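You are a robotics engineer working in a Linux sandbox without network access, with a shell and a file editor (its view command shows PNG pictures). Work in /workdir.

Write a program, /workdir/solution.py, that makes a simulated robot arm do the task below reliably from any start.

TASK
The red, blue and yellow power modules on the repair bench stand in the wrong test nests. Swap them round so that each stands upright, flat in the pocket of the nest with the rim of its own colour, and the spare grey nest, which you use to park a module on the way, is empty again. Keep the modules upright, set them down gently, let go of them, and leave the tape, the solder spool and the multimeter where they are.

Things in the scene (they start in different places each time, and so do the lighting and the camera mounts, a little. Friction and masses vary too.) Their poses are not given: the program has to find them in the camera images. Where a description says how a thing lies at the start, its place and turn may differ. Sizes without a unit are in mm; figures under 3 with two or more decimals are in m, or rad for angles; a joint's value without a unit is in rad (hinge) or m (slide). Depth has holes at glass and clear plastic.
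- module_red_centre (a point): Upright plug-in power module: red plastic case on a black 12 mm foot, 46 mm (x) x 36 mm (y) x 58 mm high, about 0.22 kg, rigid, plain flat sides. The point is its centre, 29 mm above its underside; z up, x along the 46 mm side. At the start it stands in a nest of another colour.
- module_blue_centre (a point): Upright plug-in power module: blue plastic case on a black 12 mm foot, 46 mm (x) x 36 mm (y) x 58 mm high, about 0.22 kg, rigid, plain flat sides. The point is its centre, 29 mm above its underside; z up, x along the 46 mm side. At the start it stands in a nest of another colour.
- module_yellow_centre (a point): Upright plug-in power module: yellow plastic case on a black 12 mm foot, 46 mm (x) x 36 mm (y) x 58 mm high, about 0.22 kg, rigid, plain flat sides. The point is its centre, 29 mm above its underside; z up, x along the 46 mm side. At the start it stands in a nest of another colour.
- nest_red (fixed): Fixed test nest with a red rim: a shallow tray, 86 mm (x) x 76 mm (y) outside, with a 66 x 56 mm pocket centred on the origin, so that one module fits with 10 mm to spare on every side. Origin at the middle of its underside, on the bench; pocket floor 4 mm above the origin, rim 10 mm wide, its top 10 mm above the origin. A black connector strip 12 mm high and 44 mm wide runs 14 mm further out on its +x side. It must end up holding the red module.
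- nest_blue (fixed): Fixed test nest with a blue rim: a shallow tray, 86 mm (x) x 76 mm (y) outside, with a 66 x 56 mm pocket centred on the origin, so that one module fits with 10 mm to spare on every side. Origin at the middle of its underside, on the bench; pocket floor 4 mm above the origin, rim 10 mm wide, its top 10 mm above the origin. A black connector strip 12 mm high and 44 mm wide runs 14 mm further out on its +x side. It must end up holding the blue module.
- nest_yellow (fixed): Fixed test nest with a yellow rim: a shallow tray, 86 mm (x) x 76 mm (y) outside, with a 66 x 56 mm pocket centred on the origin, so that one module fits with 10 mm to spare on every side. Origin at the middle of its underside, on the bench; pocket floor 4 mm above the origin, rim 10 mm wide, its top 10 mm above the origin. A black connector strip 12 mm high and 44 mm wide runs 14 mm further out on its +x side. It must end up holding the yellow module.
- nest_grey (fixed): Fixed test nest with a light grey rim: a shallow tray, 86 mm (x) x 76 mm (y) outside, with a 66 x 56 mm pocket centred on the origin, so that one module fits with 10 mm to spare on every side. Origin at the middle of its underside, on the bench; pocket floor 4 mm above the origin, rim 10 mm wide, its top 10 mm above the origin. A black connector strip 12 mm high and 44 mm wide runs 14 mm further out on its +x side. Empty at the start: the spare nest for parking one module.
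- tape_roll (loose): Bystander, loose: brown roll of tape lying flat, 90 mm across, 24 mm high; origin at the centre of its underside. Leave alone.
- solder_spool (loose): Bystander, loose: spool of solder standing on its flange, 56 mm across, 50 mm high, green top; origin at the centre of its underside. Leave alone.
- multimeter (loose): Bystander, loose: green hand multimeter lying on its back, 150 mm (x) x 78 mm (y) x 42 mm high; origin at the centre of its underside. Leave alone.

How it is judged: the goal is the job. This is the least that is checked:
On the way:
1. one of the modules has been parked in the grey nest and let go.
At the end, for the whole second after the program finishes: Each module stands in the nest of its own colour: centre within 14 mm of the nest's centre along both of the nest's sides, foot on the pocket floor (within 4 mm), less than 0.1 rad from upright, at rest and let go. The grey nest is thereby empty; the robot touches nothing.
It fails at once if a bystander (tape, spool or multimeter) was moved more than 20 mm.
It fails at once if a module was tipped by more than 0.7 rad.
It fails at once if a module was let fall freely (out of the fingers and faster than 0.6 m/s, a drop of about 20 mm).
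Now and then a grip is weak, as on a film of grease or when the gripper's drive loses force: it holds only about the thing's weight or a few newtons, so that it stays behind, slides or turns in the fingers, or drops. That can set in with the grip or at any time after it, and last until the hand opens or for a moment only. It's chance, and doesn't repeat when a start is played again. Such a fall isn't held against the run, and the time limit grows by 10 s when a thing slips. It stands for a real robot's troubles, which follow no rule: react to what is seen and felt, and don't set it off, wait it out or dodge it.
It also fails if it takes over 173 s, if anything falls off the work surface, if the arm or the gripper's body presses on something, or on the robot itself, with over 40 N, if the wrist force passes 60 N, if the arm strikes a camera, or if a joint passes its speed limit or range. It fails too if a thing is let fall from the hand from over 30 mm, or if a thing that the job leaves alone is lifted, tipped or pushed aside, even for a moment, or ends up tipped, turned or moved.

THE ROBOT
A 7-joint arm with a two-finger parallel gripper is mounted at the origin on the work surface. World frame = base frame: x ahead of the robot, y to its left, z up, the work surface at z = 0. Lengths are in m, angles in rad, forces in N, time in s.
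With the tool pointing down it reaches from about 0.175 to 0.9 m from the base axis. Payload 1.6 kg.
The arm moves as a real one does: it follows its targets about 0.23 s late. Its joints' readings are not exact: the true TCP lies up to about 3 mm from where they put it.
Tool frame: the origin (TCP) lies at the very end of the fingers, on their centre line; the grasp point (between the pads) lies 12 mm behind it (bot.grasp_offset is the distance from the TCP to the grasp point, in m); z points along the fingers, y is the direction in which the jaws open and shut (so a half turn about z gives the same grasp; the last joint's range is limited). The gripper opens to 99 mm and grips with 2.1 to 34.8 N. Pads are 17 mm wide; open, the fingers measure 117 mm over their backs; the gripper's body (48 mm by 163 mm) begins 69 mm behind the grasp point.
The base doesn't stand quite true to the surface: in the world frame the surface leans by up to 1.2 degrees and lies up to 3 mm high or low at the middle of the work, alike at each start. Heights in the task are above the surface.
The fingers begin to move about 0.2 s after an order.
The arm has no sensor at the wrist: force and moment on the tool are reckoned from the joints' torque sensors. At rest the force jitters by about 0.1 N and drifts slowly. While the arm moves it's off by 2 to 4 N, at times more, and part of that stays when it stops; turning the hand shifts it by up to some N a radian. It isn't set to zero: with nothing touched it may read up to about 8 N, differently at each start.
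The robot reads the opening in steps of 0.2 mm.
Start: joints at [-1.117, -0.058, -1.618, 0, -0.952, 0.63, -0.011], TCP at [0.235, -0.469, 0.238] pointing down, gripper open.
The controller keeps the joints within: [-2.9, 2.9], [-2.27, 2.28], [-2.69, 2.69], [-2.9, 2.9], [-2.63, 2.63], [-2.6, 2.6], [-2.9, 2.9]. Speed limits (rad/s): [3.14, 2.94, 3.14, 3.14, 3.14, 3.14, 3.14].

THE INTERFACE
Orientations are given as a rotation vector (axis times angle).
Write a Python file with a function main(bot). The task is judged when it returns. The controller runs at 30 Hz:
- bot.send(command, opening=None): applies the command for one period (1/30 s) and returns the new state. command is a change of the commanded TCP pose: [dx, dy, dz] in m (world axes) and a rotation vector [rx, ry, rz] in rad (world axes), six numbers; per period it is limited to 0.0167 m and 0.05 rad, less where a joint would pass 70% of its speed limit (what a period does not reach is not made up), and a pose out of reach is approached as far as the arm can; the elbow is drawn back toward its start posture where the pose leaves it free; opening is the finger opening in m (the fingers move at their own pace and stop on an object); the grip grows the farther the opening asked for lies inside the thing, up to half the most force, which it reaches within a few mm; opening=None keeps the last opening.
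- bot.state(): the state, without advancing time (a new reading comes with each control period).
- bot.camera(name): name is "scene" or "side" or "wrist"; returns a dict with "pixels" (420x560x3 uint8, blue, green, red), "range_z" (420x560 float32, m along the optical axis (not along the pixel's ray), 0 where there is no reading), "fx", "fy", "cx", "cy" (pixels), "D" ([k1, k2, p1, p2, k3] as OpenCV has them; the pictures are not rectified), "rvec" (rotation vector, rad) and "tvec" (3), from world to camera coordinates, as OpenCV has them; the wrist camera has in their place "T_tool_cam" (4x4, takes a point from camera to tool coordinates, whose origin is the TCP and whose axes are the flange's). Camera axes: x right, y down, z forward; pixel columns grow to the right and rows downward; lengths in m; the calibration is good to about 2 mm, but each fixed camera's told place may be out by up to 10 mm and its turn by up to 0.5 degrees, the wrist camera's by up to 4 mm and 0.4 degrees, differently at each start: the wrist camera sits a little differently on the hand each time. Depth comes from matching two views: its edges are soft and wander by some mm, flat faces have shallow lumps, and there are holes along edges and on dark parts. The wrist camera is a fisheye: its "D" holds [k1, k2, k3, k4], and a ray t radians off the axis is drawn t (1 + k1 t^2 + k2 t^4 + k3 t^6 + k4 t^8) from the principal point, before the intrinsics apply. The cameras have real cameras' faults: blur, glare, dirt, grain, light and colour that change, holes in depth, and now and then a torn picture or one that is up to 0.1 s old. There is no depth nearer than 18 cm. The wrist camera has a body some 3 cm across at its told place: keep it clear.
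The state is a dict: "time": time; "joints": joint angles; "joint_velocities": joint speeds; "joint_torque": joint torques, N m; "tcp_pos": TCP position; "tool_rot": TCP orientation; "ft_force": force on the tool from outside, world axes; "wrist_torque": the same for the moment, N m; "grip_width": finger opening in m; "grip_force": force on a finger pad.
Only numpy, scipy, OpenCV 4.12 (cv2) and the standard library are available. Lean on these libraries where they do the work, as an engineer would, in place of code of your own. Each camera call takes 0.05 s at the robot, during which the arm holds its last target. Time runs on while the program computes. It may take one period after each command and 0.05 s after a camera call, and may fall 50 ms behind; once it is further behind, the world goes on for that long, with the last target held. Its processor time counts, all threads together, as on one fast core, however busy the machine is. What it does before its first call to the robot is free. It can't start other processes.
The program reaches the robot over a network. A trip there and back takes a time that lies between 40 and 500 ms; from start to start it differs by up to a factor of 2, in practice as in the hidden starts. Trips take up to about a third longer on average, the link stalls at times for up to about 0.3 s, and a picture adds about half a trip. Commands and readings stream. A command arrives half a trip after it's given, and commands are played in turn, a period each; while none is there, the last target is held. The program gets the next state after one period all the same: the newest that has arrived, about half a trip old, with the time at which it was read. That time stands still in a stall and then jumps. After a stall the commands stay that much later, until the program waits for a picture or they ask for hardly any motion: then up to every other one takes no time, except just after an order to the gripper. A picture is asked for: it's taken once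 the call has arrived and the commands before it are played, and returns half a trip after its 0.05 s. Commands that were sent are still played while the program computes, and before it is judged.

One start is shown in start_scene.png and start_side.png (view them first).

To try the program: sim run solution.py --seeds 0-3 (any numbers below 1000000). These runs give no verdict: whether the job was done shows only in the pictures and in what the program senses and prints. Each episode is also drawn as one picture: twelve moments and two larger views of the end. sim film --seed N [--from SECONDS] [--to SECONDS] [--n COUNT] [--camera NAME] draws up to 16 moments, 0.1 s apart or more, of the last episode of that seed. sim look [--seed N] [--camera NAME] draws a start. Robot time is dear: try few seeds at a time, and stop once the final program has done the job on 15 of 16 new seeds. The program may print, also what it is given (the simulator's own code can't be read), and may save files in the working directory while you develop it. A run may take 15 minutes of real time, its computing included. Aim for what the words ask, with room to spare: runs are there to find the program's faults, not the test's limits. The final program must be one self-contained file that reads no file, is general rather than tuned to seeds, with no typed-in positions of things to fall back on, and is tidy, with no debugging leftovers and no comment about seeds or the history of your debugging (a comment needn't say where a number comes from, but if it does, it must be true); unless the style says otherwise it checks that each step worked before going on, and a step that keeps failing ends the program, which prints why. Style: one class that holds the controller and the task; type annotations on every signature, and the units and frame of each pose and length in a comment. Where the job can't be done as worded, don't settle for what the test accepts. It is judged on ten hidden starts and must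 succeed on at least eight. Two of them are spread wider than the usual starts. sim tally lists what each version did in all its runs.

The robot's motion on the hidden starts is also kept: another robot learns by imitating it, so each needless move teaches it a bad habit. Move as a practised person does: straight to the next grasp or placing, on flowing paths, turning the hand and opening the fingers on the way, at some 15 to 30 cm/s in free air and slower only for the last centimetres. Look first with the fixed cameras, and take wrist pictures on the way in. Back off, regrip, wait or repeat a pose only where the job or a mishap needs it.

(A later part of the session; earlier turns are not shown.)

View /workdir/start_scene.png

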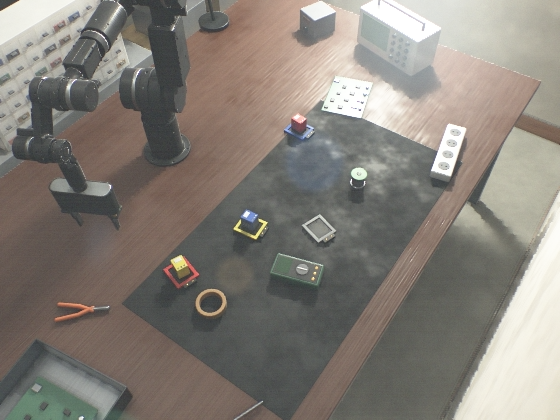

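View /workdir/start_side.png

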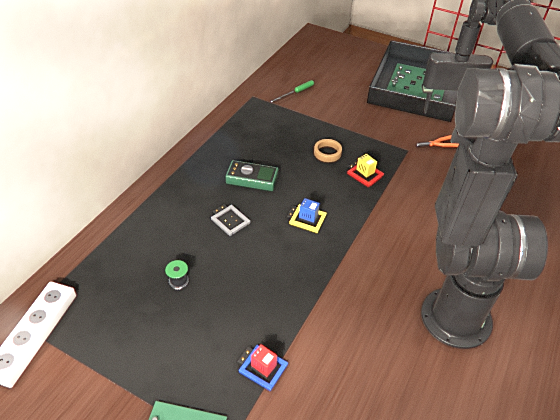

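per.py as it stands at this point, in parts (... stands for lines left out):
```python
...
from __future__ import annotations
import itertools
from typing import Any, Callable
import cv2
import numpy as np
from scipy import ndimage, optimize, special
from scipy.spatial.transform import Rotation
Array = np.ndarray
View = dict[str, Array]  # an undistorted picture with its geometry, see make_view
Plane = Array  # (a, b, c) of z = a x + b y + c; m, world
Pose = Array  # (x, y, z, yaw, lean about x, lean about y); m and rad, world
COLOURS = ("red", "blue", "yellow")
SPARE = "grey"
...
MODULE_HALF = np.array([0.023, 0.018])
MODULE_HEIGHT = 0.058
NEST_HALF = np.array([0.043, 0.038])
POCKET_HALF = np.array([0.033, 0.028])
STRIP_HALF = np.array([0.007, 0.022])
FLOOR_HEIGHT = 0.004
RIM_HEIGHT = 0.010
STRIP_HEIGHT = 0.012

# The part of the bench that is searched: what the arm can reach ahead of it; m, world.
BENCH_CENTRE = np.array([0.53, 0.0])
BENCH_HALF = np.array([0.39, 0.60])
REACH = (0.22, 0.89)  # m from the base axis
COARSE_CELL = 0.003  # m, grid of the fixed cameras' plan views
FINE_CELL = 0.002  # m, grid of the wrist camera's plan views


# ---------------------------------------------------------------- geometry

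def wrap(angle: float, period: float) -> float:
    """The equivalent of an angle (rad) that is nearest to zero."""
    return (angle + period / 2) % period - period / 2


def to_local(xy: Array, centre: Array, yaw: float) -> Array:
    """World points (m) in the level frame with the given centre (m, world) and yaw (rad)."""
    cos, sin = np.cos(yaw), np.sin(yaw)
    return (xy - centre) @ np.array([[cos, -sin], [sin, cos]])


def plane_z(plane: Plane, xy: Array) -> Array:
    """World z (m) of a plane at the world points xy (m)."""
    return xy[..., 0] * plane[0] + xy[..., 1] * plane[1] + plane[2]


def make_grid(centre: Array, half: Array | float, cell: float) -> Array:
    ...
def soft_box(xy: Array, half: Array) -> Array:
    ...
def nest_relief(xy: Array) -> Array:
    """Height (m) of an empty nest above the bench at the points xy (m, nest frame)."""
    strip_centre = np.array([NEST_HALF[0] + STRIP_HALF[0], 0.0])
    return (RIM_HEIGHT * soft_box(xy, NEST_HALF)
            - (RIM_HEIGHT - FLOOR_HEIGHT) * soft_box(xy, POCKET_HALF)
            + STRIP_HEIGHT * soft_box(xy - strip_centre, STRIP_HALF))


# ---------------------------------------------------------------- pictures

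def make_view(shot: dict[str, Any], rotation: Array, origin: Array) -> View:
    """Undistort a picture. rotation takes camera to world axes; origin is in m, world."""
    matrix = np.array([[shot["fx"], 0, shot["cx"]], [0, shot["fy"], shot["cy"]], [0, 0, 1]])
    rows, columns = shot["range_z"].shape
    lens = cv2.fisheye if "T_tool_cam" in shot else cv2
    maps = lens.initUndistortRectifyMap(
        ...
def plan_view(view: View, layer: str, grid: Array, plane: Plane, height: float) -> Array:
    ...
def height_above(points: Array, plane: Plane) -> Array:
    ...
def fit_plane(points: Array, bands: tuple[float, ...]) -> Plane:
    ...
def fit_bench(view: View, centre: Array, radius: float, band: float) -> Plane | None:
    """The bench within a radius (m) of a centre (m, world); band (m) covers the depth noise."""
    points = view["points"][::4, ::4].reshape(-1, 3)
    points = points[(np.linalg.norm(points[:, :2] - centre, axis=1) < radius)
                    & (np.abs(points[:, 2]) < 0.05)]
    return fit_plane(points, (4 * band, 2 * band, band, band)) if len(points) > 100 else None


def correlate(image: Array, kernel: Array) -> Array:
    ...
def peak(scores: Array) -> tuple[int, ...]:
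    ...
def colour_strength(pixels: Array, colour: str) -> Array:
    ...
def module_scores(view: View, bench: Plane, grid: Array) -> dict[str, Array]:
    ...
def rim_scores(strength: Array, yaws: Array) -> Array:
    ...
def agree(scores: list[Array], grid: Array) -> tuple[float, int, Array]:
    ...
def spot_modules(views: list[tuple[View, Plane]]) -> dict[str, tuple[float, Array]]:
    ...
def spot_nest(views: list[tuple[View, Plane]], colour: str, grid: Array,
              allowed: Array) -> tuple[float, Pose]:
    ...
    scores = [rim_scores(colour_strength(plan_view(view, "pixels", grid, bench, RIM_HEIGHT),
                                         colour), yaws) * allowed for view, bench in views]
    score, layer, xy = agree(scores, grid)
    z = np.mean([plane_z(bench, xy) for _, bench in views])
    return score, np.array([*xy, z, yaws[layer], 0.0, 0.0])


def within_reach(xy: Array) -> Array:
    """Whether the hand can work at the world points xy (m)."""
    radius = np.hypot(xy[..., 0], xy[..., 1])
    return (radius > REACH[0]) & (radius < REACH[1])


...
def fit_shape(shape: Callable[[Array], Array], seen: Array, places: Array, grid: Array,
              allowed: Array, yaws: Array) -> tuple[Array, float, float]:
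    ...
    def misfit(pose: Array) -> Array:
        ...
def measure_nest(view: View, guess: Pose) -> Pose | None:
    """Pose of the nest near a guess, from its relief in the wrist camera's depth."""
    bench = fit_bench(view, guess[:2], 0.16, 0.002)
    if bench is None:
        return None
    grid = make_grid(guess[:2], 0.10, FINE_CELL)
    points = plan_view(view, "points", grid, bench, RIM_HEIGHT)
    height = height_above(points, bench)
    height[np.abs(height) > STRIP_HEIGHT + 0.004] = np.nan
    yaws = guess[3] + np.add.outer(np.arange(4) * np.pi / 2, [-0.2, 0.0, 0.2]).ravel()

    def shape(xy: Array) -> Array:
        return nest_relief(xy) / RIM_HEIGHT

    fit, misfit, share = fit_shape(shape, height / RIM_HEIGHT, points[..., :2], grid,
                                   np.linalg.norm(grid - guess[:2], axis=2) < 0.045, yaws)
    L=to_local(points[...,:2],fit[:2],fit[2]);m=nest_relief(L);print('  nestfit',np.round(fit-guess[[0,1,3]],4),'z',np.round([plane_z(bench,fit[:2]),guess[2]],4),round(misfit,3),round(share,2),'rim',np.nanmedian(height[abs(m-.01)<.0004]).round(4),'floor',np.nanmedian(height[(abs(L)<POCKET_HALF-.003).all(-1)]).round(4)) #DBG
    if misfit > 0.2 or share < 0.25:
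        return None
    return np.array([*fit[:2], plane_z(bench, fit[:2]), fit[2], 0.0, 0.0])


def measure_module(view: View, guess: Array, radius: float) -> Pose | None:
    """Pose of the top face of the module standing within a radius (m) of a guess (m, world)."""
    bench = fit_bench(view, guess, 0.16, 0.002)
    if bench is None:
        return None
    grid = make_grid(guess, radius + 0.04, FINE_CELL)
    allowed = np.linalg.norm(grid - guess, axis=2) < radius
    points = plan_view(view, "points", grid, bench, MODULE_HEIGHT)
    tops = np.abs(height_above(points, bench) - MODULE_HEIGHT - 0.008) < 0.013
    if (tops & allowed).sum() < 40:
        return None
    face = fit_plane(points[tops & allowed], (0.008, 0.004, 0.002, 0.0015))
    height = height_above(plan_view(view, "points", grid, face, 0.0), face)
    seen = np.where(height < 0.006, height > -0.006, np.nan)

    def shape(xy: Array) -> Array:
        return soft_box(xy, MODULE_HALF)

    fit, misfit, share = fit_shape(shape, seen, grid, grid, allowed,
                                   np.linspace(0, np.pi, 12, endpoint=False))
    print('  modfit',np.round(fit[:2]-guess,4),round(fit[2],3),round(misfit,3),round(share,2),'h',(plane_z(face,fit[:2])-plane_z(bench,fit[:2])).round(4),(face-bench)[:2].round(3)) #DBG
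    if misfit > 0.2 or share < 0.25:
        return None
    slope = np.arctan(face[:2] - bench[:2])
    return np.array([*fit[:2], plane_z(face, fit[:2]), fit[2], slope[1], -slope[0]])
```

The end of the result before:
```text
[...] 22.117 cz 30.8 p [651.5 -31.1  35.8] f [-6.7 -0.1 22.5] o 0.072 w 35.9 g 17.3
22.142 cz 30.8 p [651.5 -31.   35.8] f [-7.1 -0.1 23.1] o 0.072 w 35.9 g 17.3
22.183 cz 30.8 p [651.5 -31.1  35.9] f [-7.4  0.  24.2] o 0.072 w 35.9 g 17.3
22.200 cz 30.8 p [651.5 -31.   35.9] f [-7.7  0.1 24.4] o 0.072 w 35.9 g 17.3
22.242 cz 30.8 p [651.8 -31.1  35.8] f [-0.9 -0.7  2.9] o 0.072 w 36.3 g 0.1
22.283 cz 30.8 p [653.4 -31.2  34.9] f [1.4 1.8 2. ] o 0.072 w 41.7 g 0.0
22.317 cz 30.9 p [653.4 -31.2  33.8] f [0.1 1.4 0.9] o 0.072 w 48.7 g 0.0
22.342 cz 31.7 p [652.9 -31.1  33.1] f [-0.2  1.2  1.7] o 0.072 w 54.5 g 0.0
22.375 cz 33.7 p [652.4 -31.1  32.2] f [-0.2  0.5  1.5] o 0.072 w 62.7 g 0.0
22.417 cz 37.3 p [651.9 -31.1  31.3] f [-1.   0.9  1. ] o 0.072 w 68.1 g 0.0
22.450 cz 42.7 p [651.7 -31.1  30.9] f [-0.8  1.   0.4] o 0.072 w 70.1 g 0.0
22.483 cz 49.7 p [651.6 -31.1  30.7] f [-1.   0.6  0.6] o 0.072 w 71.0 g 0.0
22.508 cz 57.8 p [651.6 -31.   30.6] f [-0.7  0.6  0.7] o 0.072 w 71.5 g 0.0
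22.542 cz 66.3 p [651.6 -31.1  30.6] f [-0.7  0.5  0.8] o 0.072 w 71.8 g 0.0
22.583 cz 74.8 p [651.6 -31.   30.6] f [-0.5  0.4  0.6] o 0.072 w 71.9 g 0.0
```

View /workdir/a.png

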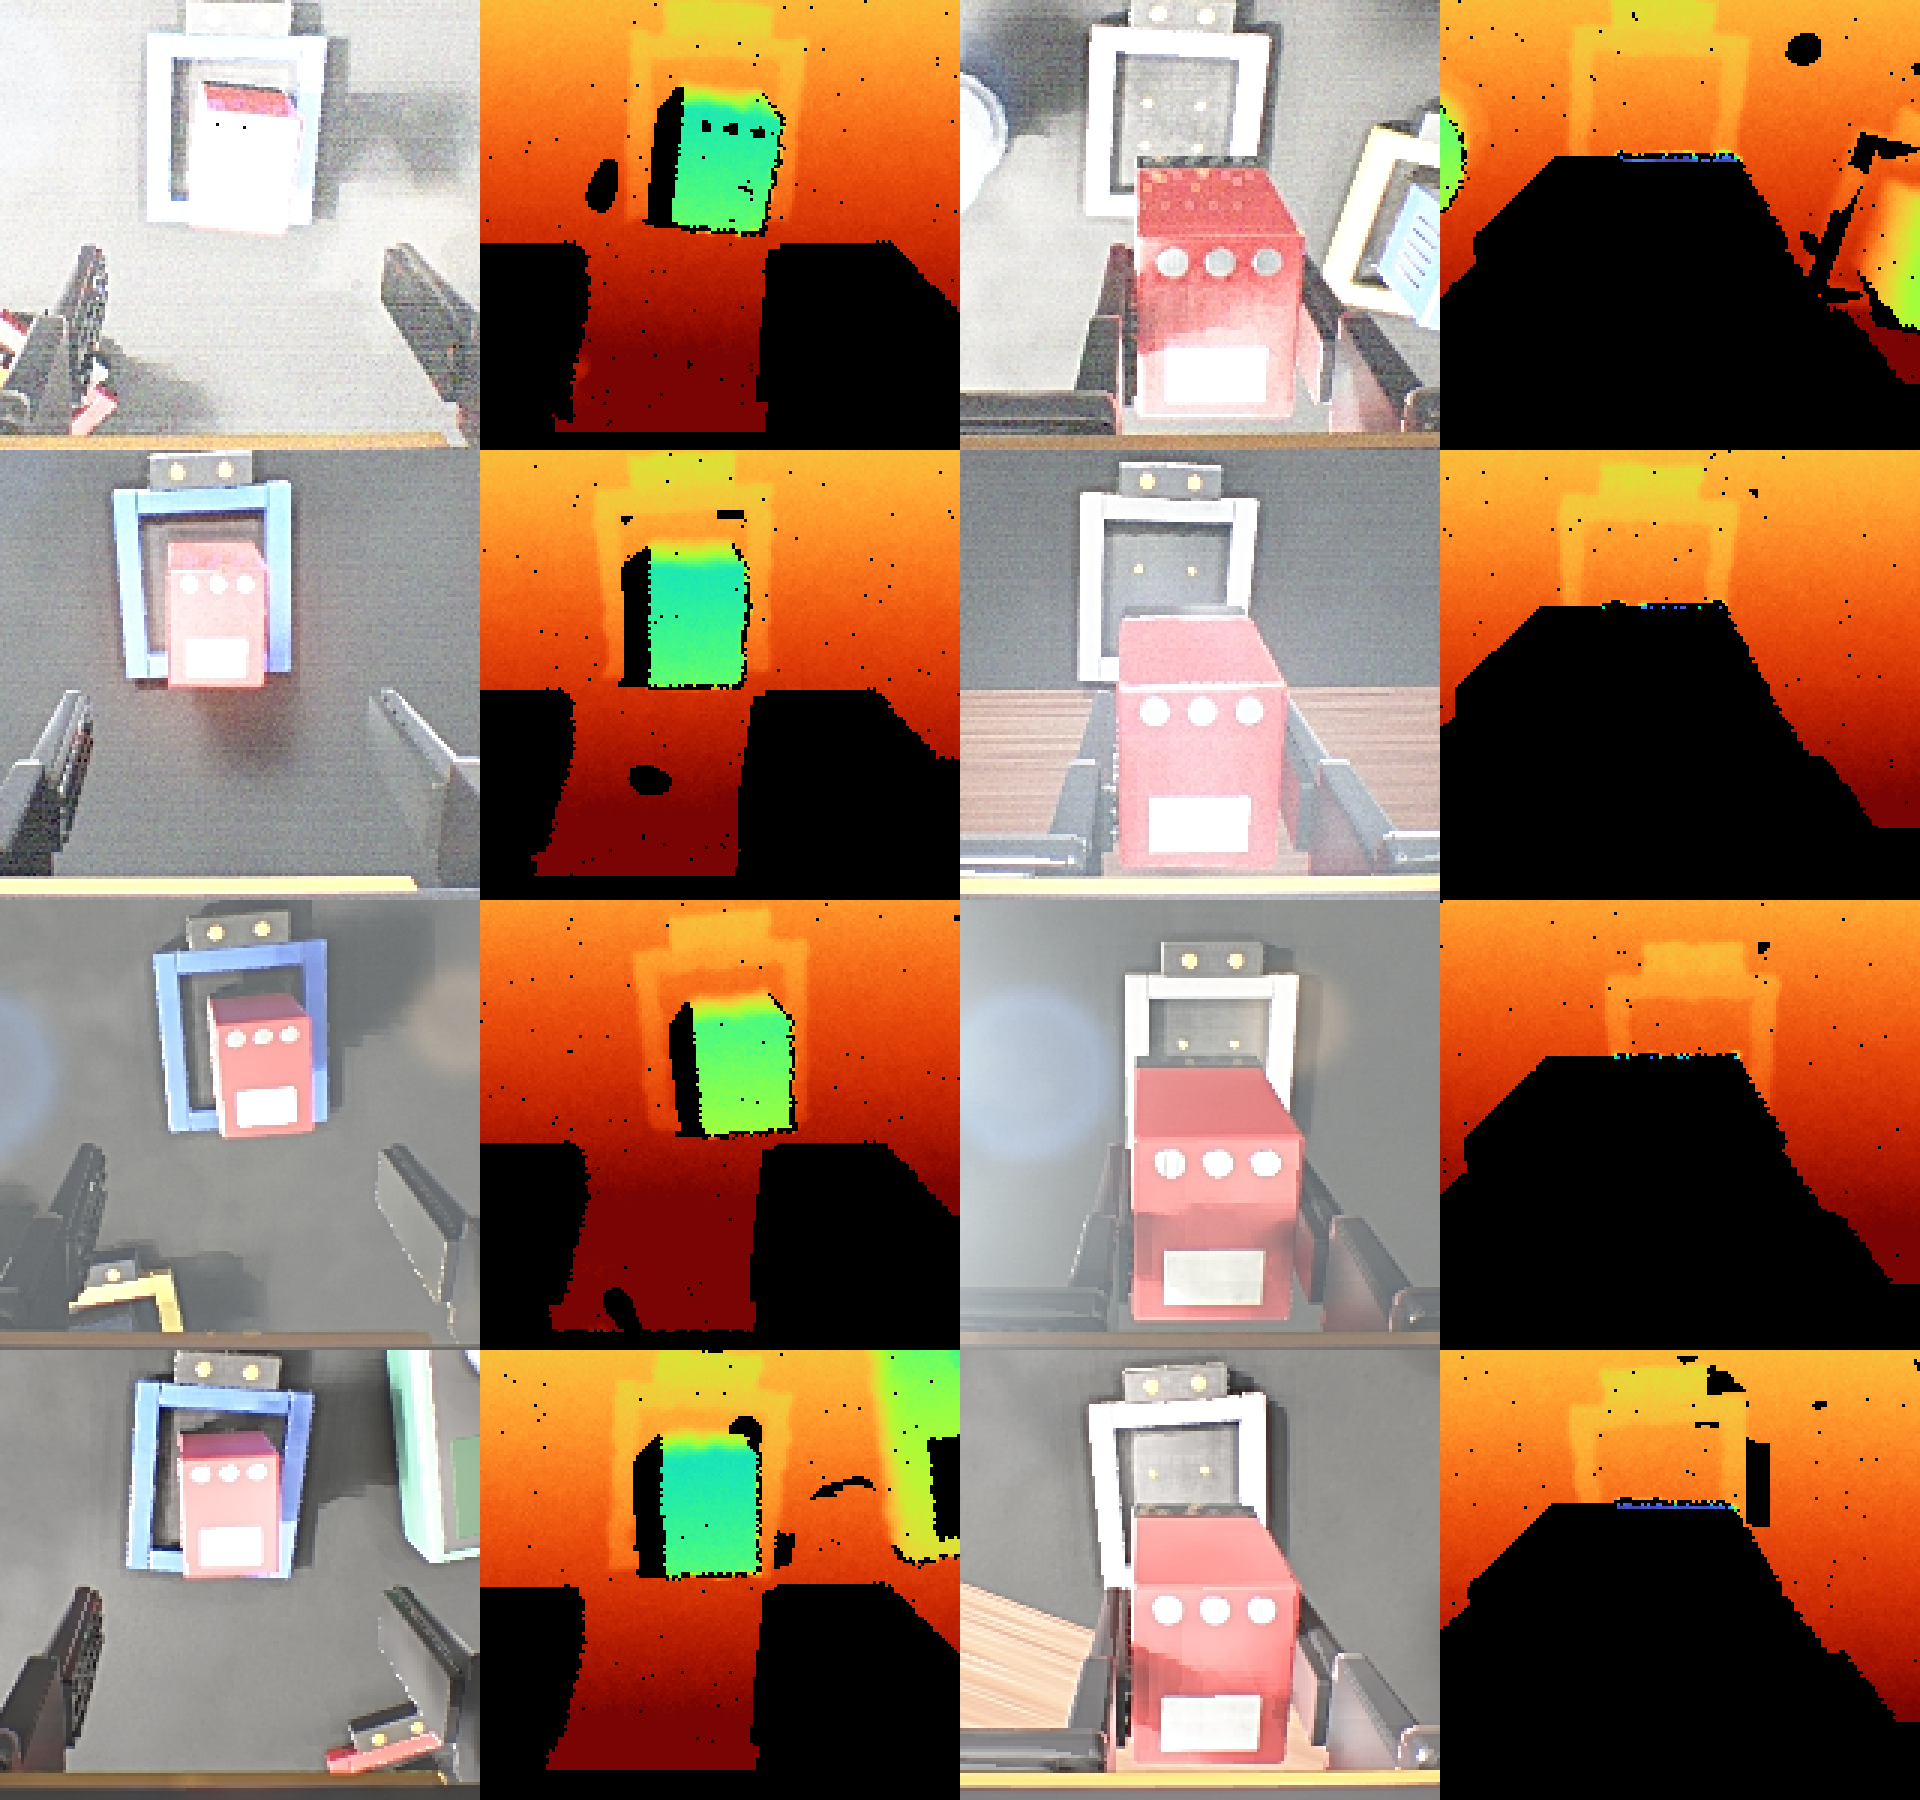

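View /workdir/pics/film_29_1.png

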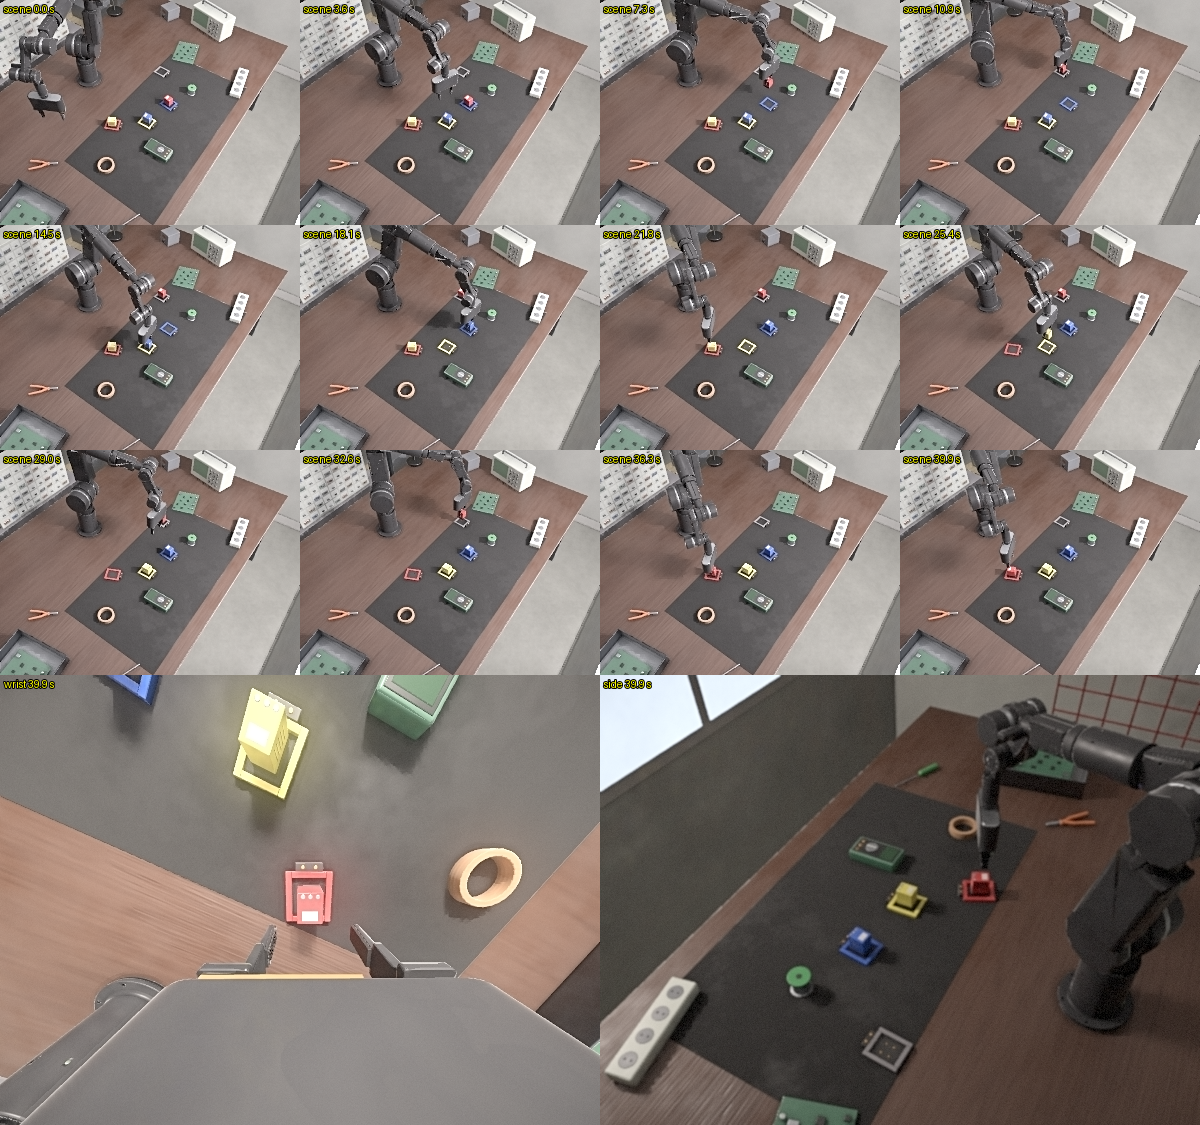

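```bash
cd /workdir; python3 - <<'E'
s=open('per.py').read()
s=s.replace('''FINE_CELL = 0.002  # m, grid of the wrist camera's plan views
''','''FINE_CELL = 0.002  # m, grid of the wrist camera's plan views

PERIOD = 1 / 30  # s
CRUISE_SPEED = 0.27  # m/s
TURN_RATE = 1.1  # rad/s
HOVER_HEIGHT = 0.13  # m, TCP above the bench: a carried module clears everything on it
GRIP_DEPTH = 0.026  # m, TCP below the module's top
FINGER_GAPS = (0.014, 0.008)  # m between an open finger and the module: usual, cramped
SQUEEZE = 0.010  # m, how far the opening asked for lies inside the module
FIRM_GRIP = 10.0  # N on a pad
TOUCH_FORCE = 3.0  # N, rise of the upward force when a module lands
KNOCK_FORCE = 8.0  # N, the same while the arm moves fast
ATTEMPTS = 4
UP = np.array([0.0, 0.0, 1.0, 0.0, 0.0, 0.0])  # direction of world z in a Pose
''')
s=s.replace('''def plane_z(''','''def orientation(pose: Pose) -> Rotation:
    """The rotation from a thing's own axes (z up) to the world's."""
    return Rotation.from_rotvec([pose[4], pose[5], 0.0]) * Rotation.from_rotvec([0.0, 0.0, pose[3]])


def plane_z(''',1)
s=s.replace('''def within_reach(''','''def spot_layout(views: list[tuple[View, Plane]]) -> tuple[dict[str, Pose], dict[str, str]] | None:
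    """The nests' rough poses (world) and the nest each module stands in; None if unclear."""
    bench_grid = make_grid(BENCH_CENTRE, BENCH_HALF, COARSE_CELL)
    vacant = within_reach(bench_grid)
    found = {}
    for module, (score, xy) in spot_modules(views).items():
        if score < 15:
            return None
        vacant &= distance(bench_grid, xy) > 0.07
        grid = make_grid(xy, 0.09, COARSE_CELL)
        for nest in set(COLOURS) - {module}:
            found[module, nest] = spot_nest(views, nest, grid, distance(grid, xy) < 0.035)
    cycles = [dict(zip(COLOURS, COLOURS[shift:] + COLOURS[:shift])) for shift in (1, 2)]
    totals = [sum(found[pair][0] for pair in cycle.items()) for cycle in cycles]
    spare_score, spare = spot_nest(views, SPARE, bench_grid, vacant)
    if max(totals) < 1.5 * min(totals) + 30 or spare_score < 80:
        return None
    stands_in = cycles[np.argmax(totals)]
    nests = {nest: found[module, nest][1] for module, nest in stands_in.items()}
    return nests | {SPARE: spare}, stands_in


def within_reach(''',1)
s=s.replace('''def to_local(''','''def distance(a: Array, b: Array) -> Array:
    """Level distance (m) between points or poses of one frame."""
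    return np.hypot(a[..., 0] - b[..., 0], a[..., 1] - b[..., 1])


def to_local(''',1)
s=s.replace('''(np.linalg.norm(points[:, :2] - centre, axis=1) < radius)
                    & (np''','(distance(points, centre) < radius) & (np')
s=s.replace("np.linalg.norm(grid - guess[:2], axis=2)","distance(grid, guess)")
s=s.replace('''radius: float) -> Pose | None:
    """Pose of the top face of the module standing within a radius (m) of a guess (m, world)."""''','''radius: float, others: list[Pose]) -> Pose | None:
    """Pose (world) of the top face of the module within a radius (m) of a guess (m, world).

    others holds the poses (world) of the modules that are not meant.
    """''')
s=s.replace('''    allowed = np.linalg.norm(grid - guess, axis=2) < radius
''','''    allowed = distance(grid, guess) < radius
    for other in others:
        allowed &= distance(grid, other) > 0.042
''')
s=s.replace('"""Pose of the nest near a guess,','"""Pose (world) of the nest near a guess,')
s+='''

def measure_foot(view: View, hand: Pose) -> Array | None:
    """The middle of the held module's lower edge on the camera's side, if it shows in the depth.

    In m in the hand frame: origin at the TCP, x as the tool's, z up.
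    """
    points = view["points"].reshape(-1, 3)
    points = points[np.abs(hand[2] - points[:, 2] - 0.040) < 0.026]
    local = orientation(hand).apply(points - hand[:3], inverse=True)
    face = local[(np.abs(local[:, 1]) < 0.012) & (np.abs(local[:, 0] + 0.025) < 0.02)]
    print('  foot n',len(face),np.median(face[:50],axis=0).round(4) if len(face) else '') #DBG
    # The points are in picture order, and the edge is the face's topmost rows.
    return np.median(face[:50], axis=0) if len(face) >= 12 else None


def is_seated(top: Pose, nest: Pose) -> bool:
    """Whether a module with this top face stands flat in the nest's pocket; poses in the world."""
    offset = to_local(top[:2], nest[:2], nest[3])
    return bool(np.all(np.abs(offset) < POCKET_HALF - MODULE_HALF)
                and abs(top[2] - nest[2] - FLOOR_HEIGHT - MODULE_HEIGHT) < 0.003
                and np.linalg.norm(top[4:]) < 0.05)
'''
open('per.py','w').write(s)
E
cat > ctl.py <<'E'


# ---------------------------------------------------------------- controller and task

class ModuleSorter:
    """Drives the arm and does the swap. A step that keeps failing raises RuntimeError.

    A hand pose is the TCP's place, the yaw of the tool's x axis, and the lean of the fingers
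    from straight down.
    """

    def __init__(self, bot: Any) -> None:
        self.bot = bot
        self.state: dict[str, Any] = bot.state()
        self.target: Pose = self.hand()  # the commanded hand pose, world
        self.opening: float | None = None  # m, commanded
        self.nests: dict[str, Pose] = {}  # each nest's origin, world
        self.measured: set[str] = set()  # the nests that the wrist camera has measured
        self.modules: dict[str, Pose] = {}  # the spot on the bench below each module, world
        self.jaw_axis = 1  # the axis of the held module along which the jaws shut
        self.hang = 0.0  # m, from the TCP down to the held module's underside

    # ---- motion

    def hand(self) -> Pose:
        """The hand's pose (world) as last read."""
        x_axis, _, z_axis = Rotation.from_rotvec(self.state["tool_rot"]).as_matrix().T
        yaw = np.arctan2(x_axis[1], x_axis[0]) % (2 * np.pi)
        return np.array([*self.state["tcp_pos"], yaw, z_axis[1], -z_axis[0]])

    def step(self, pose: Pose) -> None:
        """Command a hand pose (world) for one period."""
        turn = (orientation(pose) * orientation(self.target).inv()).as_rotvec()
        self.state = self.bot.send([*(pose - self.target)[:3], *turn], self.opening)
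        self.target = pose.copy()

    def wait_for(self, condition: Callable[[], bool], timeout: float) -> bool:
        """Hold the target until a condition is met or the timeout (s) has passed."""
        deadline = self.state["time"] + timeout
        while not condition() and self.state["time"] < deadline:
            self.step(self.target)
        return condition()

    def move(self, corners: list[Pose], first_speed: float = CRUISE_SPEED,
             last_speed: float = CRUISE_SPEED, abort: Callable[[], bool] | None = None) -> bool:
        """Sweep past hand poses (world) to the last one; speeds in m/s. False if aborted."""
        for pose in time_path(round_corners([self.target, *corners]), first_speed, last_speed):
            stride = pose - self.target
            self.step(pose)
            if abort is not None and abort():
                for share in (0.75, 0.5, 0.25):
                    self.step(self.target + share * stride)
                return False
        return True

    def travel(self, goal: Pose, first_speed: float,
               abort: Callable[[], bool] | None = None) -> bool:
        """Go to a hovering hand pose (world), in an arc if the hand is low; speed in m/s."""
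        if self.target[2] > goal[2] - 0.02:
            return self.move([goal], abort=abort)
        risen = np.array([*self.target[:2], goal[2], self.target[3], 0.0, 0.0])
        return self.move([risen, goal], first_speed, abort=abort)

    def hand_yaw(self, thing: Pose, jaw_axis: int) -> float:
        """The yaw (rad, world) that puts the jaws along an axis of a thing.

        Of the two, it takes the smaller turn unless that brings the last joint near its limit.
        """
        neutral = np.arctan2(thing[1], thing[0]) + np.pi
        nearest = neutral + wrap(thing[3] + (1 - jaw_axis) * np.pi / 2 - neutral, np.pi)
        return min((nearest - np.pi, nearest, nearest + np.pi),
                   key=lambda yaw: abs(yaw - self.target[3]) + 2 * abs(yaw - neutral))

    def above(self, spot: Pose, height: float, jaw_axis: int) -> Pose:
        """The upright hand pose (world) at a height (m) over a spot on the bench."""
        return np.array([*spot[:2], spot[2] + height, self.hand_yaw(spot, jaw_axis), 0.0, 0.0])

    # ---- senses

    def joint_speed(self) -> float:
        """Speed of the fastest joint, rad/s."""
        return float(np.abs(self.state["joint_velocities"]).max())

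    def lag(self) -> float:
        """Distance (m) of the TCP from its target."""
        return float(np.linalg.norm(self.state["tcp_pos"] - self.target[:3]))

    def held_width(self) -> float:
        """Width (m) of the module between the jaws."""
        return 2 * MODULE_HALF[self.jaw_axis]

    def hand_empty(self) -> bool:
        """Whether the fingers have shut further than the module would let them."""
        return self.state["grip_width"] < self.held_width() - 0.004

    def fixed_views(self) -> list[tuple[View, Plane]]:
        """A picture from each fixed camera, with the bench as that camera sees it."""
        views = []
        for name in ("side", "scene"):
            shot = self.bot.camera(name)
            rotation = Rotation.from_rotvec(shot["rvec"]).as_matrix().T
            view = make_view(shot, rotation, -rotation @ shot["tvec"])
            bench = fit_bench(view, BENCH_CENTRE, 0.45, 0.008)
            if bench is not None:
                views.append((view, bench))
        self.state = self.bot.state()
        if not views:
            raise RuntimeError("neither fixed camera shows the bench")
        return views

    def wrist_view(self) -> View:
        """A wrist picture, placed in the world by the reading that follows it."""
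        shot = self.bot.camera("wrist")
        self.state = self.bot.state()
        tool = Rotation.from_rotvec(self.state["tool_rot"]).as_matrix()
        mount = shot["T_tool_cam"]
        return make_view(shot, tool @ mount[:3, :3], self.state["tcp_pos"] + tool @ mount[:3, 3])

    def steady_view(self) -> View:
        """A wrist picture taken as the arm comes to rest, good for measuring in the world."""
        self.wait_for(lambda: self.lag() < 0.007, 1.2)
        view = self.wrist_view()
        print('  steady',round(self.joint_speed(),3),round(self.lag(),4)) #DBG
        if self.joint_speed() > 0.05:
            view = self.wrist_view()
        if self.joint_speed() < 0.01 and self.lag() > 0.003:
            self.target[:3] = self.state["tcp_pos"]  # the robot cut some commands short
        return view

    def update_nest(self, view: View, name: str) -> None:
        """Measure a nest in a wrist picture, if it shows."""
        pose = measure_nest(view, self.nests[name])
        if pose is None:
            return
        if not self.measured:  # the fixed cameras' error is much the same all over the bench
            error = pose[:3] - self.nests[name][:3]
            for rough in (*self.nests.values(), *self.modules.values()):
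                rough[:3] += error
        self.nests[name] = pose
        self.measured.add(name)

    # ---- steps

    def survey(self) -> dict[str, str]:
        """Find everything with the fixed cameras. Returns the nest each module stands in."""
        for _ in range(ATTEMPTS):
            layout = spot_layout(self.fixed_views())
            if layout is not None:
                self.nests, stands_in = layout
                self.modules = {name: self.nests[nest].copy() for name, nest in stands_in.items()}
                return stands_in
        raise RuntimeError("the fixed cameras do not show three modules and four nests")

    def plan(self, stands_in: dict[str, str]) -> list[tuple[str, str]]:
        """The four (module, nest) transfers, in the order that makes the shortest way."""
        options = []
        for first in COLOURS:
            second = stands_in[first]
            third = stands_in[second]
            visits = (second, SPARE, third, second, first, third, SPARE, first)
            way = np.array([self.target, *(self.nests[name] for name in visits)])
            options.append((distance(way[1:], way[:-1]).sum(),
                            [(first, SPARE), (second, second), (third, third), (first, first)]))
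        return min(options)[1]

    def find(self, colour: str) -> tuple[Pose, View]:
        """Bring the open hand over a module and measure its top face (world)."""
        self.opening = 2 * (MODULE_HALF[1] + FINGER_GAPS[0])
        spot = self.modules[colour]
        others = [pose for name, pose in self.modules.items() if name != colour]
        for attempt in range(ATTEMPTS):
            if attempt >= 2:
                spot[:2] = spot_modules(self.fixed_views())[colour][1]
            if attempt != 1:
                self.travel(self.above(spot, HOVER_HEIGHT, 1), 0.10)
            view = self.steady_view()
            for name, nest in self.nests.items():
                if distance(nest, spot) < 0.05:
                    self.update_nest(view, name)
            for radius in (0.05, 0.12):
                top = measure_module(view, spot[:2], radius, others)
                if top is not None:
                    spot[[0, 1, 3]] = top[[0, 1, 3]]
                    return top, view
        raise RuntimeError(f"the {colour} module is not to be seen standing upright")

    def choose_grip(self, top: Pose, view: View) -> tuple[int, float]:
        """The jaw axis and finger gap (m) for a top face (world): clear of things, little turn."""
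        points = view["points"][::2, ::2].reshape(-1, 3)
        points = points[distance(points, top) < 0.08]
        local = orientation(top).apply(points - top[:3], inverse=True)
        high = np.abs(local[local[:, 2] > -GRIP_DEPTH - 0.005, :2])
        options = []
        for axis, gap in itertools.product((1, 0), FINGER_GAPS):
            beyond = high[:, axis] - MODULE_HALF[axis]  # m from the face that is gripped
            in_way = np.sum((high[:, 1 - axis] < 0.015) & (beyond > 0.008) & (beyond < gap + 0.014))
            turn = abs(self.hand_yaw(top, axis) - self.target[3])
            cost = 0.2 * max(in_way - 8, 0) + turn + 0.8 * (axis == 0) - 100 * gap
            options.append((cost, axis, gap))
            if in_way>3: print('  in way',axis,gap,in_way) #DBG
        return min(options)[1:]

    def close_fingers(self) -> bool:
        """Shut the fingers. True if they hold something of the module's width firmly."""
        self.opening = self.held_width() - SQUEEZE
        return (self.wait_for(lambda: self.state["grip_width"] < self.held_width() + 0.002, 1.6)
                and self.wait_for(lambda: self.state["grip_force"] > FIRM_GRIP, 0.3)
                and not self.hand_empty())

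    def open_fingers(self, gap: float) -> None:
        """Open each finger to a gap (m) from the module, and check that they have let go."""
        self.opening = self.held_width() + 2 * gap
        if not self.wait_for(lambda: self.state["grip_width"] > self.held_width() + 0.003
                             and self.state["grip_force"] < 1.0, 3.0):
            raise RuntimeError("the fingers do not open")

    def grasp(self, top: Pose, view: View) -> bool:
        """Come down on the module with this top face (world) and grip it."""
        self.jaw_axis, gap = self.choose_grip(top, view)
        self.opening = self.held_width() + 2 * gap
        grip = top.copy()
        grip[3] = self.hand_yaw(top, self.jaw_axis)
        if np.linalg.norm(top[4:]) < 0.05:
            grip[4:] = 0.0
        outward = np.pad(orientation(grip).apply(UP[:3]), (0, 3))
        self.move([grip + 0.035 * outward, grip - GRIP_DEPTH * outward], last_speed=0.04)
        for _ in range(2):
            if self.close_fingers():
                self.hang = MODULE_HEIGHT + (self.hand() - top) @ outward
                return True
            print('  WEAK',self.state['time'],self.state['grip_width'],self.state['grip_force']) #DBG
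            self.open_fingers(gap)
        return False

    def carry(self, name: str) -> tuple[Pose, float] | None:
        """Carry the module over a nest and see how it hangs; None if it is lost.

        Returns the hand pose (world) at which it should land and the doubt (m) of that height.
        """
        if not self.travel(self.above(self.nests[name], HOVER_HEIGHT, self.jaw_axis), 0.06,
                           self.hand_empty):
            return None
        view = self.wrist_view() if name in self.measured else self.first_look(name)
        if self.hand_empty():
            return None
        landing = self.above(self.nests[name], FLOOR_HEIGHT + self.hang, self.jaw_axis)
        foot = measure_foot(view, self.hand())
        if foot is None:
            return landing, 0.012
        # A module that slips turns about the middle of the pads and slides down past them.
        half, pivot = MODULE_HALF[1 - self.jaw_axis], self.bot.grasp_offset
        drop = np.sqrt(foot[0] ** 2 + (pivot - foot[2]) ** 2 - half ** 2)  # m, pads to underside
        swing = np.arctan2(-foot[0], pivot - foot[2]) - np.arctan2(half, drop)  # rad, about y
        slide = drop - pivot - self.hang
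        print('  slide',round(slide,4),'swing',round(swing,3),'hang',round(self.hang,4)) #DBG
        if slide < 0.004 and abs(swing) < 0.1:
            return landing, 0.0
        landing[4:] = orientation(landing).apply([0.0, -swing, 0.0])[:2]
        landing[:3] += (pivot + slide) * UP[:3] - orientation(landing).apply(pivot * UP[:3])
        return landing, 0.006

    def first_look(self, name: str) -> View:
        """Measure the nest below the hand, and return the picture."""
        for _ in range(ATTEMPTS):
            view = self.steady_view()
            self.update_nest(view, name)
            if name in self.measured or self.hand_empty():
                return view
        raise RuntimeError(f"the wrist camera does not show the {name} nest")

    def set_down(self, landing: Pose, doubt: float) -> bool:
        """Lower the module until it is felt to stand, and let go of it.

        landing is the expected hand pose (world), doubt (m) how much higher it may be. True if
        the module landed at the height of the pocket's floor, which leaves no doubt of its seat.
        """
        forces = [self.state["ft_force"][2]]

        def support() -> float:
            return self.state["ft_force"][2] - np.median(forces)

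        def mishap() -> bool:
            forces.append(self.state["ft_force"][2])
            return self.hand_empty() or support() > KNOCK_FORCE

        if not self.move([landing + 0.055 * UP, landing + doubt * UP], last_speed=0.015,
                         abort=mishap):
            self.unload()
        creep = (0.008 if doubt else 0.004) * PERIOD  # m a period
        lowest = landing[2] - 0.006 - doubt
        felt = 0
        deadline = self.state["time"] + 15.0
        while felt < 2 and self.target[2] > lowest and not self.hand_empty():
            if self.state["time"] > deadline:
                raise RuntimeError("the module does not come down into the nest")
            touching = support() > TOUCH_FORCE
            felt = felt + 1 if touching and self.joint_speed() < 0.02 else 0
            self.step(self.target - (not touching and self.lag() < 0.007) * creep * UP)
        if self.hand_empty():
            return False
        error = self.state["tcp_pos"][2] - landing[2]
        print('  contact',self.state['time'],'err',round(error,4),'lag',round(self.lag(),4),'f',round(support(),1),felt) #DBG
        self.unload()
        self.open_fingers(FINGER_GAPS[0])
        return felt >= 2 and not doubt and abs(error) < 0.0025

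    def unload(self) -> None:
        """Stop pressing down: bring the target up to the height at which the hand is."""
        rise = max(self.state["tcp_pos"][2] - self.target[2], 0.0)
        periods = int(rise / (CRUISE_SPEED * PERIOD)) + 1
        for _ in range(periods):
            self.step(self.target + rise / periods * UP)

    def transfer(self, colour: str, name: str, inspect: bool) -> None:
        """Move a module into a nest. It is looked at there if in doubt, or if inspect is set."""
        print('##',colour,name,self.state['time']) #DBG
        top, view = self.find(colour)
        for _ in range(ATTEMPTS):
            if self.grasp(top, view):
                arrival = self.carry(name)
                seated = arrival is not None and self.set_down(*arrival)
                self.modules[colour][[0, 1, 3]] = self.last_held[[0, 1, 3]]
                if seated and not inspect:
                    return
                if not seated: print('  DOUBT',self.state['time'],arrival is None,self.last_held.round(3)) #DBG
            top, view = self.find(colour)
            print('  seat',to_local(top[:2],self.nests[name][:2],self.nests[name][3]).round(4),round(wrap(top[3]-self.nests[name][3],np.pi),3)) #DBG
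            if name in self.measured and is_seated(top, self.nests[name]):
                return
            print(f"The {colour} module is not in the {name} nest yet.")
        raise RuntimeError(f"{ATTEMPTS} tries did not seat the {colour} module in the {name} nest")

    def run(self) -> None:
        """Do the whole job."""
        transfers = self.plan(self.survey())
        for transfer in transfers:
            self.transfer(*transfer, inspect=transfer == transfers[-1])


def main(bot: Any) -> None:
    """Entry point."""
    try:
        ModuleSorter(bot).run()
    except RuntimeError as failure:
        print(f"Stopped: {failure}.")
    else:
        print("Done: each module stands in the nest of its own colour.")
E
python3 - <<'E'
s=open('ctl.py').read()
s=s.replace('''        self.target = pose.copy()
''','''        self.target = pose.copy()
        if self.state["grip_force"] > 0.3:
            self.last_held = self.hand()
''')
s=s.replace('''held module's underside
''','''held module's underside
        self.last_held: Pose = self.hand()  # where the pads last felt a module, world
''',1)
open('ctl.py','w').write(s)
s=open('per.py').read()
s=s.replace('''# ---------------------------------------------------------------- pictures
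''','''# ---------------------------------------------------------------- paths

def round_corners(corners: list[Pose]) -> Array:
    """Closely spaced poses (world) from the first to the last corner, curving past the others."""
    t = np.linspace(0, 1, 20)[:, None]
    path = [corners[0]]
    for before, corner, after in zip(corners, corners[1:], corners[2:]):
        start, end = (corner + leg * min(0.8, 0.11 / max(np.linalg.norm(leg[:3]), 1e-6))
                      for leg in (before - corner, after - corner))
        path.extend(np.linspace(path[-1], start, 20))
        path.extend((1 - t) ** 2 * start + 2 * t * (1 - t) * corner + t ** 2 * end)
    path.extend(np.linspace(path[-1], corners[-1], 40))
    return np.array(path)


def time_path(path: Array, first_speed: float, last_speed: float) -> Array:
    """One pose (world) a period along a path, easing from and to the given speeds (m/s)."""
    strides = np.diff(path, axis=0)
    lengths = np.linalg.norm(strides[:, :3], axis=1)
    covered = np.cumsum(lengths) - lengths / 2
    speeds = np.minimum(first_speed + 6 * covered, last_speed + 6 * (lengths.sum() - covered))
    durations = np.maximum(lengths / np.minimum(speeds, CRUISE_SPEED),
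                           np.linalg.norm(strides[:, 3:], axis=1) / TURN_RATE)
    times = np.cumsum(np.append(0.0, durations))
    ticks = np.arange(-3, times[-1] / PERIOD + 5) * PERIOD
    poses = np.column_stack([np.interp(ticks, times, values) for values in path.T])
    window = np.hanning(11)
    return ndimage.convolve1d(poses, window / window.sum(), axis=0, mode="nearest")


# ---------------------------------------------------------------- pictures
''')
open('per.py','w').write(s)
E
cat > mk.sh <<'E'
cat per.py ctl.py rec.py > dev.py; cat per.py ctl.py | grep -v '#DBG' > solution.py
E
sh mk.sh; sim run dev.py --seeds 4-9 | grep -v -e nestfit -e modfit
```

```text
seed 4: ran (46.23 s, 1.11 s of it while the program computed)
  peaks (forces smoothed over 0.04 s; joint_speed as a share of its limit): {'wrist_N': 16.87, 'joint_speed': 0.22}
  printed:
    ## yellow grey 0.7917
      steady 0.002 0.0003
      steady 0.011 0.0005
      foot n 30 [-0.0212 -0.0048 -0.0258]
      slide -0.0089 swing -0.048 hang 0.0337
      contact 10.7417 err -0.0012 lag 0.0021 f 8.0 2
    ## red red 11.3083
      steady 0.013 0.0009
      foot n 46 [-0.0207 -0.0027 -0.0273]
      slide -0.0076 swing -0.059 hang 0.0335
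      contact 20.1583 err -0.0008 lag 0.0023 f 5.2 2
    ## blue blue 20.7167
      steady 0.004 0.0006
      DOUBT 26.7333 True [ 5.810e-01  2.600e-01  6.100e-02  3.103e+00 -1.000e-03  2.000e-03]
      steady 0.005 0.0008
      seat [-0.093   0.0977] 0.277
    The blue module is not in the blue nest yet.
      foot n 25 [-0.021  -0.0061 -0.0276]
      slide -0.007 swing -0.052 hang 0.0335
      contact 33.125 err 0.0007 lag 0.0026 f 5.9 2
    ## yellow yellow 33.6917
      steady 0.007 0.0003
      foot n 35 [-0.0222  0.     -0.0279]
      slide -0.0051 swing -0.019 hang 0.0326
      contact 42.5917 err -0.0006 lag 0.0022 f 7.2 2
      steady 0.006 0.0011
      seat [0.0004 0.0006] -0.038
    Done: each module stands in the nest of its own colour.
    tag 24685 end 44.8
seed 5: ran (40.43 s, 0.99 s of it while the program computed)
  peaks (forces smoothed over 0.04 s; joint_speed as a share of its limit): {'wrist_N': 14.15, 'joint_speed': 0.36}
  printed:
    ## blue grey 0.6417
      steady 0.011 0.0011
      steady 0.006 0.0009
      foot n 75 [-0.0211 -0.0035 -0.0269]
      slide -0.0077 swing -0.049 hang 0.0336
      contact 10.3167 err -0.001 lag 0.0021 f 4.6 2
    ## yellow yellow 10.85
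      steady 0.008 0.0006
      foot n 61 [-0.0215 -0.0028 -0.0252]
      slide -0.0092 swing -0.042 hang 0.0335
      contact 19.925 err -0.001 lag 0.0021 f 6.4 2
    ## red red 20.4583
      steady 0.004 0.0006
      foot n 63 [-0.0214 -0.0028 -0.0265]
      slide -0.0078 swing -0.042 hang 0.0334
      contact 28.6083 err -0.0005 lag 0.0021 f 8.9 2
    ## blue blue 29.15
      steady 0.011 0.001
      foot n 69 [-0.0213 -0.0032 -0.0259]
      slide -0.0086 swing -0.045 hang 0.0334
      contact 37.0333 err -0.0006 lag 0.0021 f 6.4 2
      steady 0.006 0.0014
      seat [-0.0015 -0.0018] -0.011
    Done: each module stands in the nest of its own colour.
    tag 25320 end 39.025
seed 6: ran (41.68 s, 1.0 s of it while the program computed)
  peaks (forces smoothed over 0.04 s; joint_speed as a share of its limit): {'wrist_N': 13.83, 'joint_speed': 0.42}
  printed:
    ## yellow grey 0.6667
      steady 0.013 0.0011
      steady 0.005 0.0005
      foot n 58 [-0.0215 -0.0018 -0.0261]
      slide -0.0083 swing -0.041 hang 0.0335
      contact 11.4083 err -0.0004 lag 0.0021 f 6.5 2
    ## red red 11.95
      steady 0.008 0.0007
      foot n 32 [-0.0214 -0.0005 -0.0275]
      slide -0.0069 swing -0.042 hang 0.0334
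      contact 19.55 err -0.0007 lag 0.0021 f 6.4 2
    ## blue blue 20.0833
      steady 0.006 0.0009
      foot n 55 [-0.0213 -0.0005 -0.0263]
      slide -0.0082 swing -0.046 hang 0.0334
      contact 29.0167 err -0.0002 lag 0.0023 f 7.5 2
    ## yellow yellow 29.5583
      steady 0.01 0.0006
      foot n 31 [-0.0213 -0.0009 -0.0281]
      slide -0.0062 swing -0.044 hang 0.0333
      contact 38.2333 err -0.0007 lag 0.0021 f 6.0 2
      steady 0.005 0.0016
      seat [-0.     -0.0014] -0.0
    Done: each module stands in the nest of its own colour.
    tag 59391 end 40.2583
seed 7: ran (37.02 s, 1.04 s of it while the program computed)
  peaks (forces smoothed over 0.04 s; joint_speed as a share of its limit): {'wrist_N': 13.32, 'joint_speed': 0.34}
  printed:
    ## blue grey 0.575
      steady 0.006 0.0011
      steady 0.012 0.0012
      foot n 35 [-0.02   0.001 -0.029]
      slide -0.0059 swing -0.075 hang 0.0333
      contact 9.9417 err -0.0006 lag 0.002 f 8.1 2
    ## yellow yellow 10.4083
      steady 0.004 0.0005
      foot n 58 [-0.0206 -0.0012 -0.0285]
      slide -0.0063 swing -0.061 hang 0.0335
      contact 18.125 err 0.0004 lag 0.0023 f 9.8 2
    ## red red 18.625
      steady 0.009 0.0012
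      foot n 53 [-0.0206  0.0019 -0.0283]
      slide -0.0064 swing -0.062 hang 0.0334
      contact 25.8333 err -0.0008 lag 0.0018 f 6.7 2
    ## blue blue 26.325
      steady 0.007 0.0011
      foot n 54 [-0.0213  0.0006 -0.0291]
      slide -0.0053 swing -0.043 hang 0.0334
      contact 33.6583 err -0.0006 lag 0.0021 f 5.4 2
      steady 0.007 0.0016
      seat [0.001  0.0002] -0.017
    Done: each module stands in the nest of its own colour.
    tag 33579 end 35.575
seed 8: ran (35.78 s, 0.99 s of it while the program computed)
  peaks (forces smoothed over 0.04 s; joint_speed as a share of its limit): {'wrist_N': 14.03, 'joint_speed': 0.45}
  printed:
    ## yellow grey 0.55
      steady 0.014 0.0015
      steady 0.01 0.0008
      foot n 61 [-0.02   -0.0025 -0.0275]
      slide -0.0076 swing -0.08 hang 0.0334
      contact 10.3083 err 0.0002 lag 0.0022 f 9.9 2
    ## red red 10.7667
      steady 0.009 0.001
      foot n 60 [-0.0205 -0.0018 -0.029 ]
      slide -0.0057 swing -0.062 hang 0.0334
      contact 17.3917 err -0.0007 lag 0.0019 f 6.2 2
    ## blue blue 17.8583
      steady 0.015 0.0009
      foot n 50 [-0.0217 -0.0029 -0.0275]
      slide -0.0066 swing -0.032 hang 0.0334
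      contact 24.6417 err -0.0012 lag 0.0018 f 8.0 2
    ## yellow yellow 25.1083
      steady 0.009 0.0008
      foot n 42 [-0.0219  0.0019 -0.0282]
      slide -0.0056 swing -0.029 hang 0.0332
      contact 32.5333 err -0.0001 lag 0.0021 f 8.2 2
      steady 0.007 0.0018
      seat [0.0004 0.0001] -0.0
    Done: each module stands in the nest of its own colour.
    tag 94423 end 34.3917
seed 9: ran (41.48 s, 0.96 s of it while the program computed)
  peaks (forces smoothed over 0.04 s; joint_speed as a share of its limit): {'wrist_N': 17.1, 'joint_speed': 0.33}
  printed:
    ## yellow grey 0.725
      steady 0.009 0.0008
      steady 0.007 0.001
      foot n 62 [-0.021  -0.0039 -0.028 ]
      slide -0.0066 swing -0.05 hang 0.0335
      contact 10.0167 err -0.0014 lag 0.0021 f 5.3 2
    ## red red 10.5833
      steady 0.01 0.0003
      foot n 81 [-0.022  -0.0013 -0.0273]
      slide -0.0065 swing -0.025 hang 0.0333
      contact 18.175 err -0.0 lag 0.0024 f 8.3 2
    ## blue blue 18.7333
      steady 0.007 0.0008
      foot n 72 [-0.0214 -0.0021 -0.03  ]
      slide -0.0045 swing -0.038 hang 0.0336
      contact 28.8333 err -0.0016 lag 0.0021 f 6.3 2
    ## yellow yellow 29.4083
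      steady 0.015 0.001
      foot n 66 [-0.0207 -0.0033 -0.0264]
      slide -0.0085 swing -0.061 hang 0.0335
      contact 37.8667 err -0.0011 lag 0.0021 f 5.4 2
      steady 0.007 0.0011
      seat [-0.0017 -0.002 ] 0.012
    Done: each module stands in the nest of its own colour.
    tag 86328 end 40.05
seed 4 drawn, picture: /workdir/pics/film_35_4.png
seed 5 drawn, picture: /workdir/pics/film_35_5.png
seed 6 drawn, picture: /workdir/pics/film_35_6.png
seed 7 drawn, picture: /workdir/pics/film_35_7.png
seed 8 drawn, picture: /workdir/pics/film_35_8.png
seed 9 drawn, picture: /workdir/pics/film_35_9.png
6 run
```

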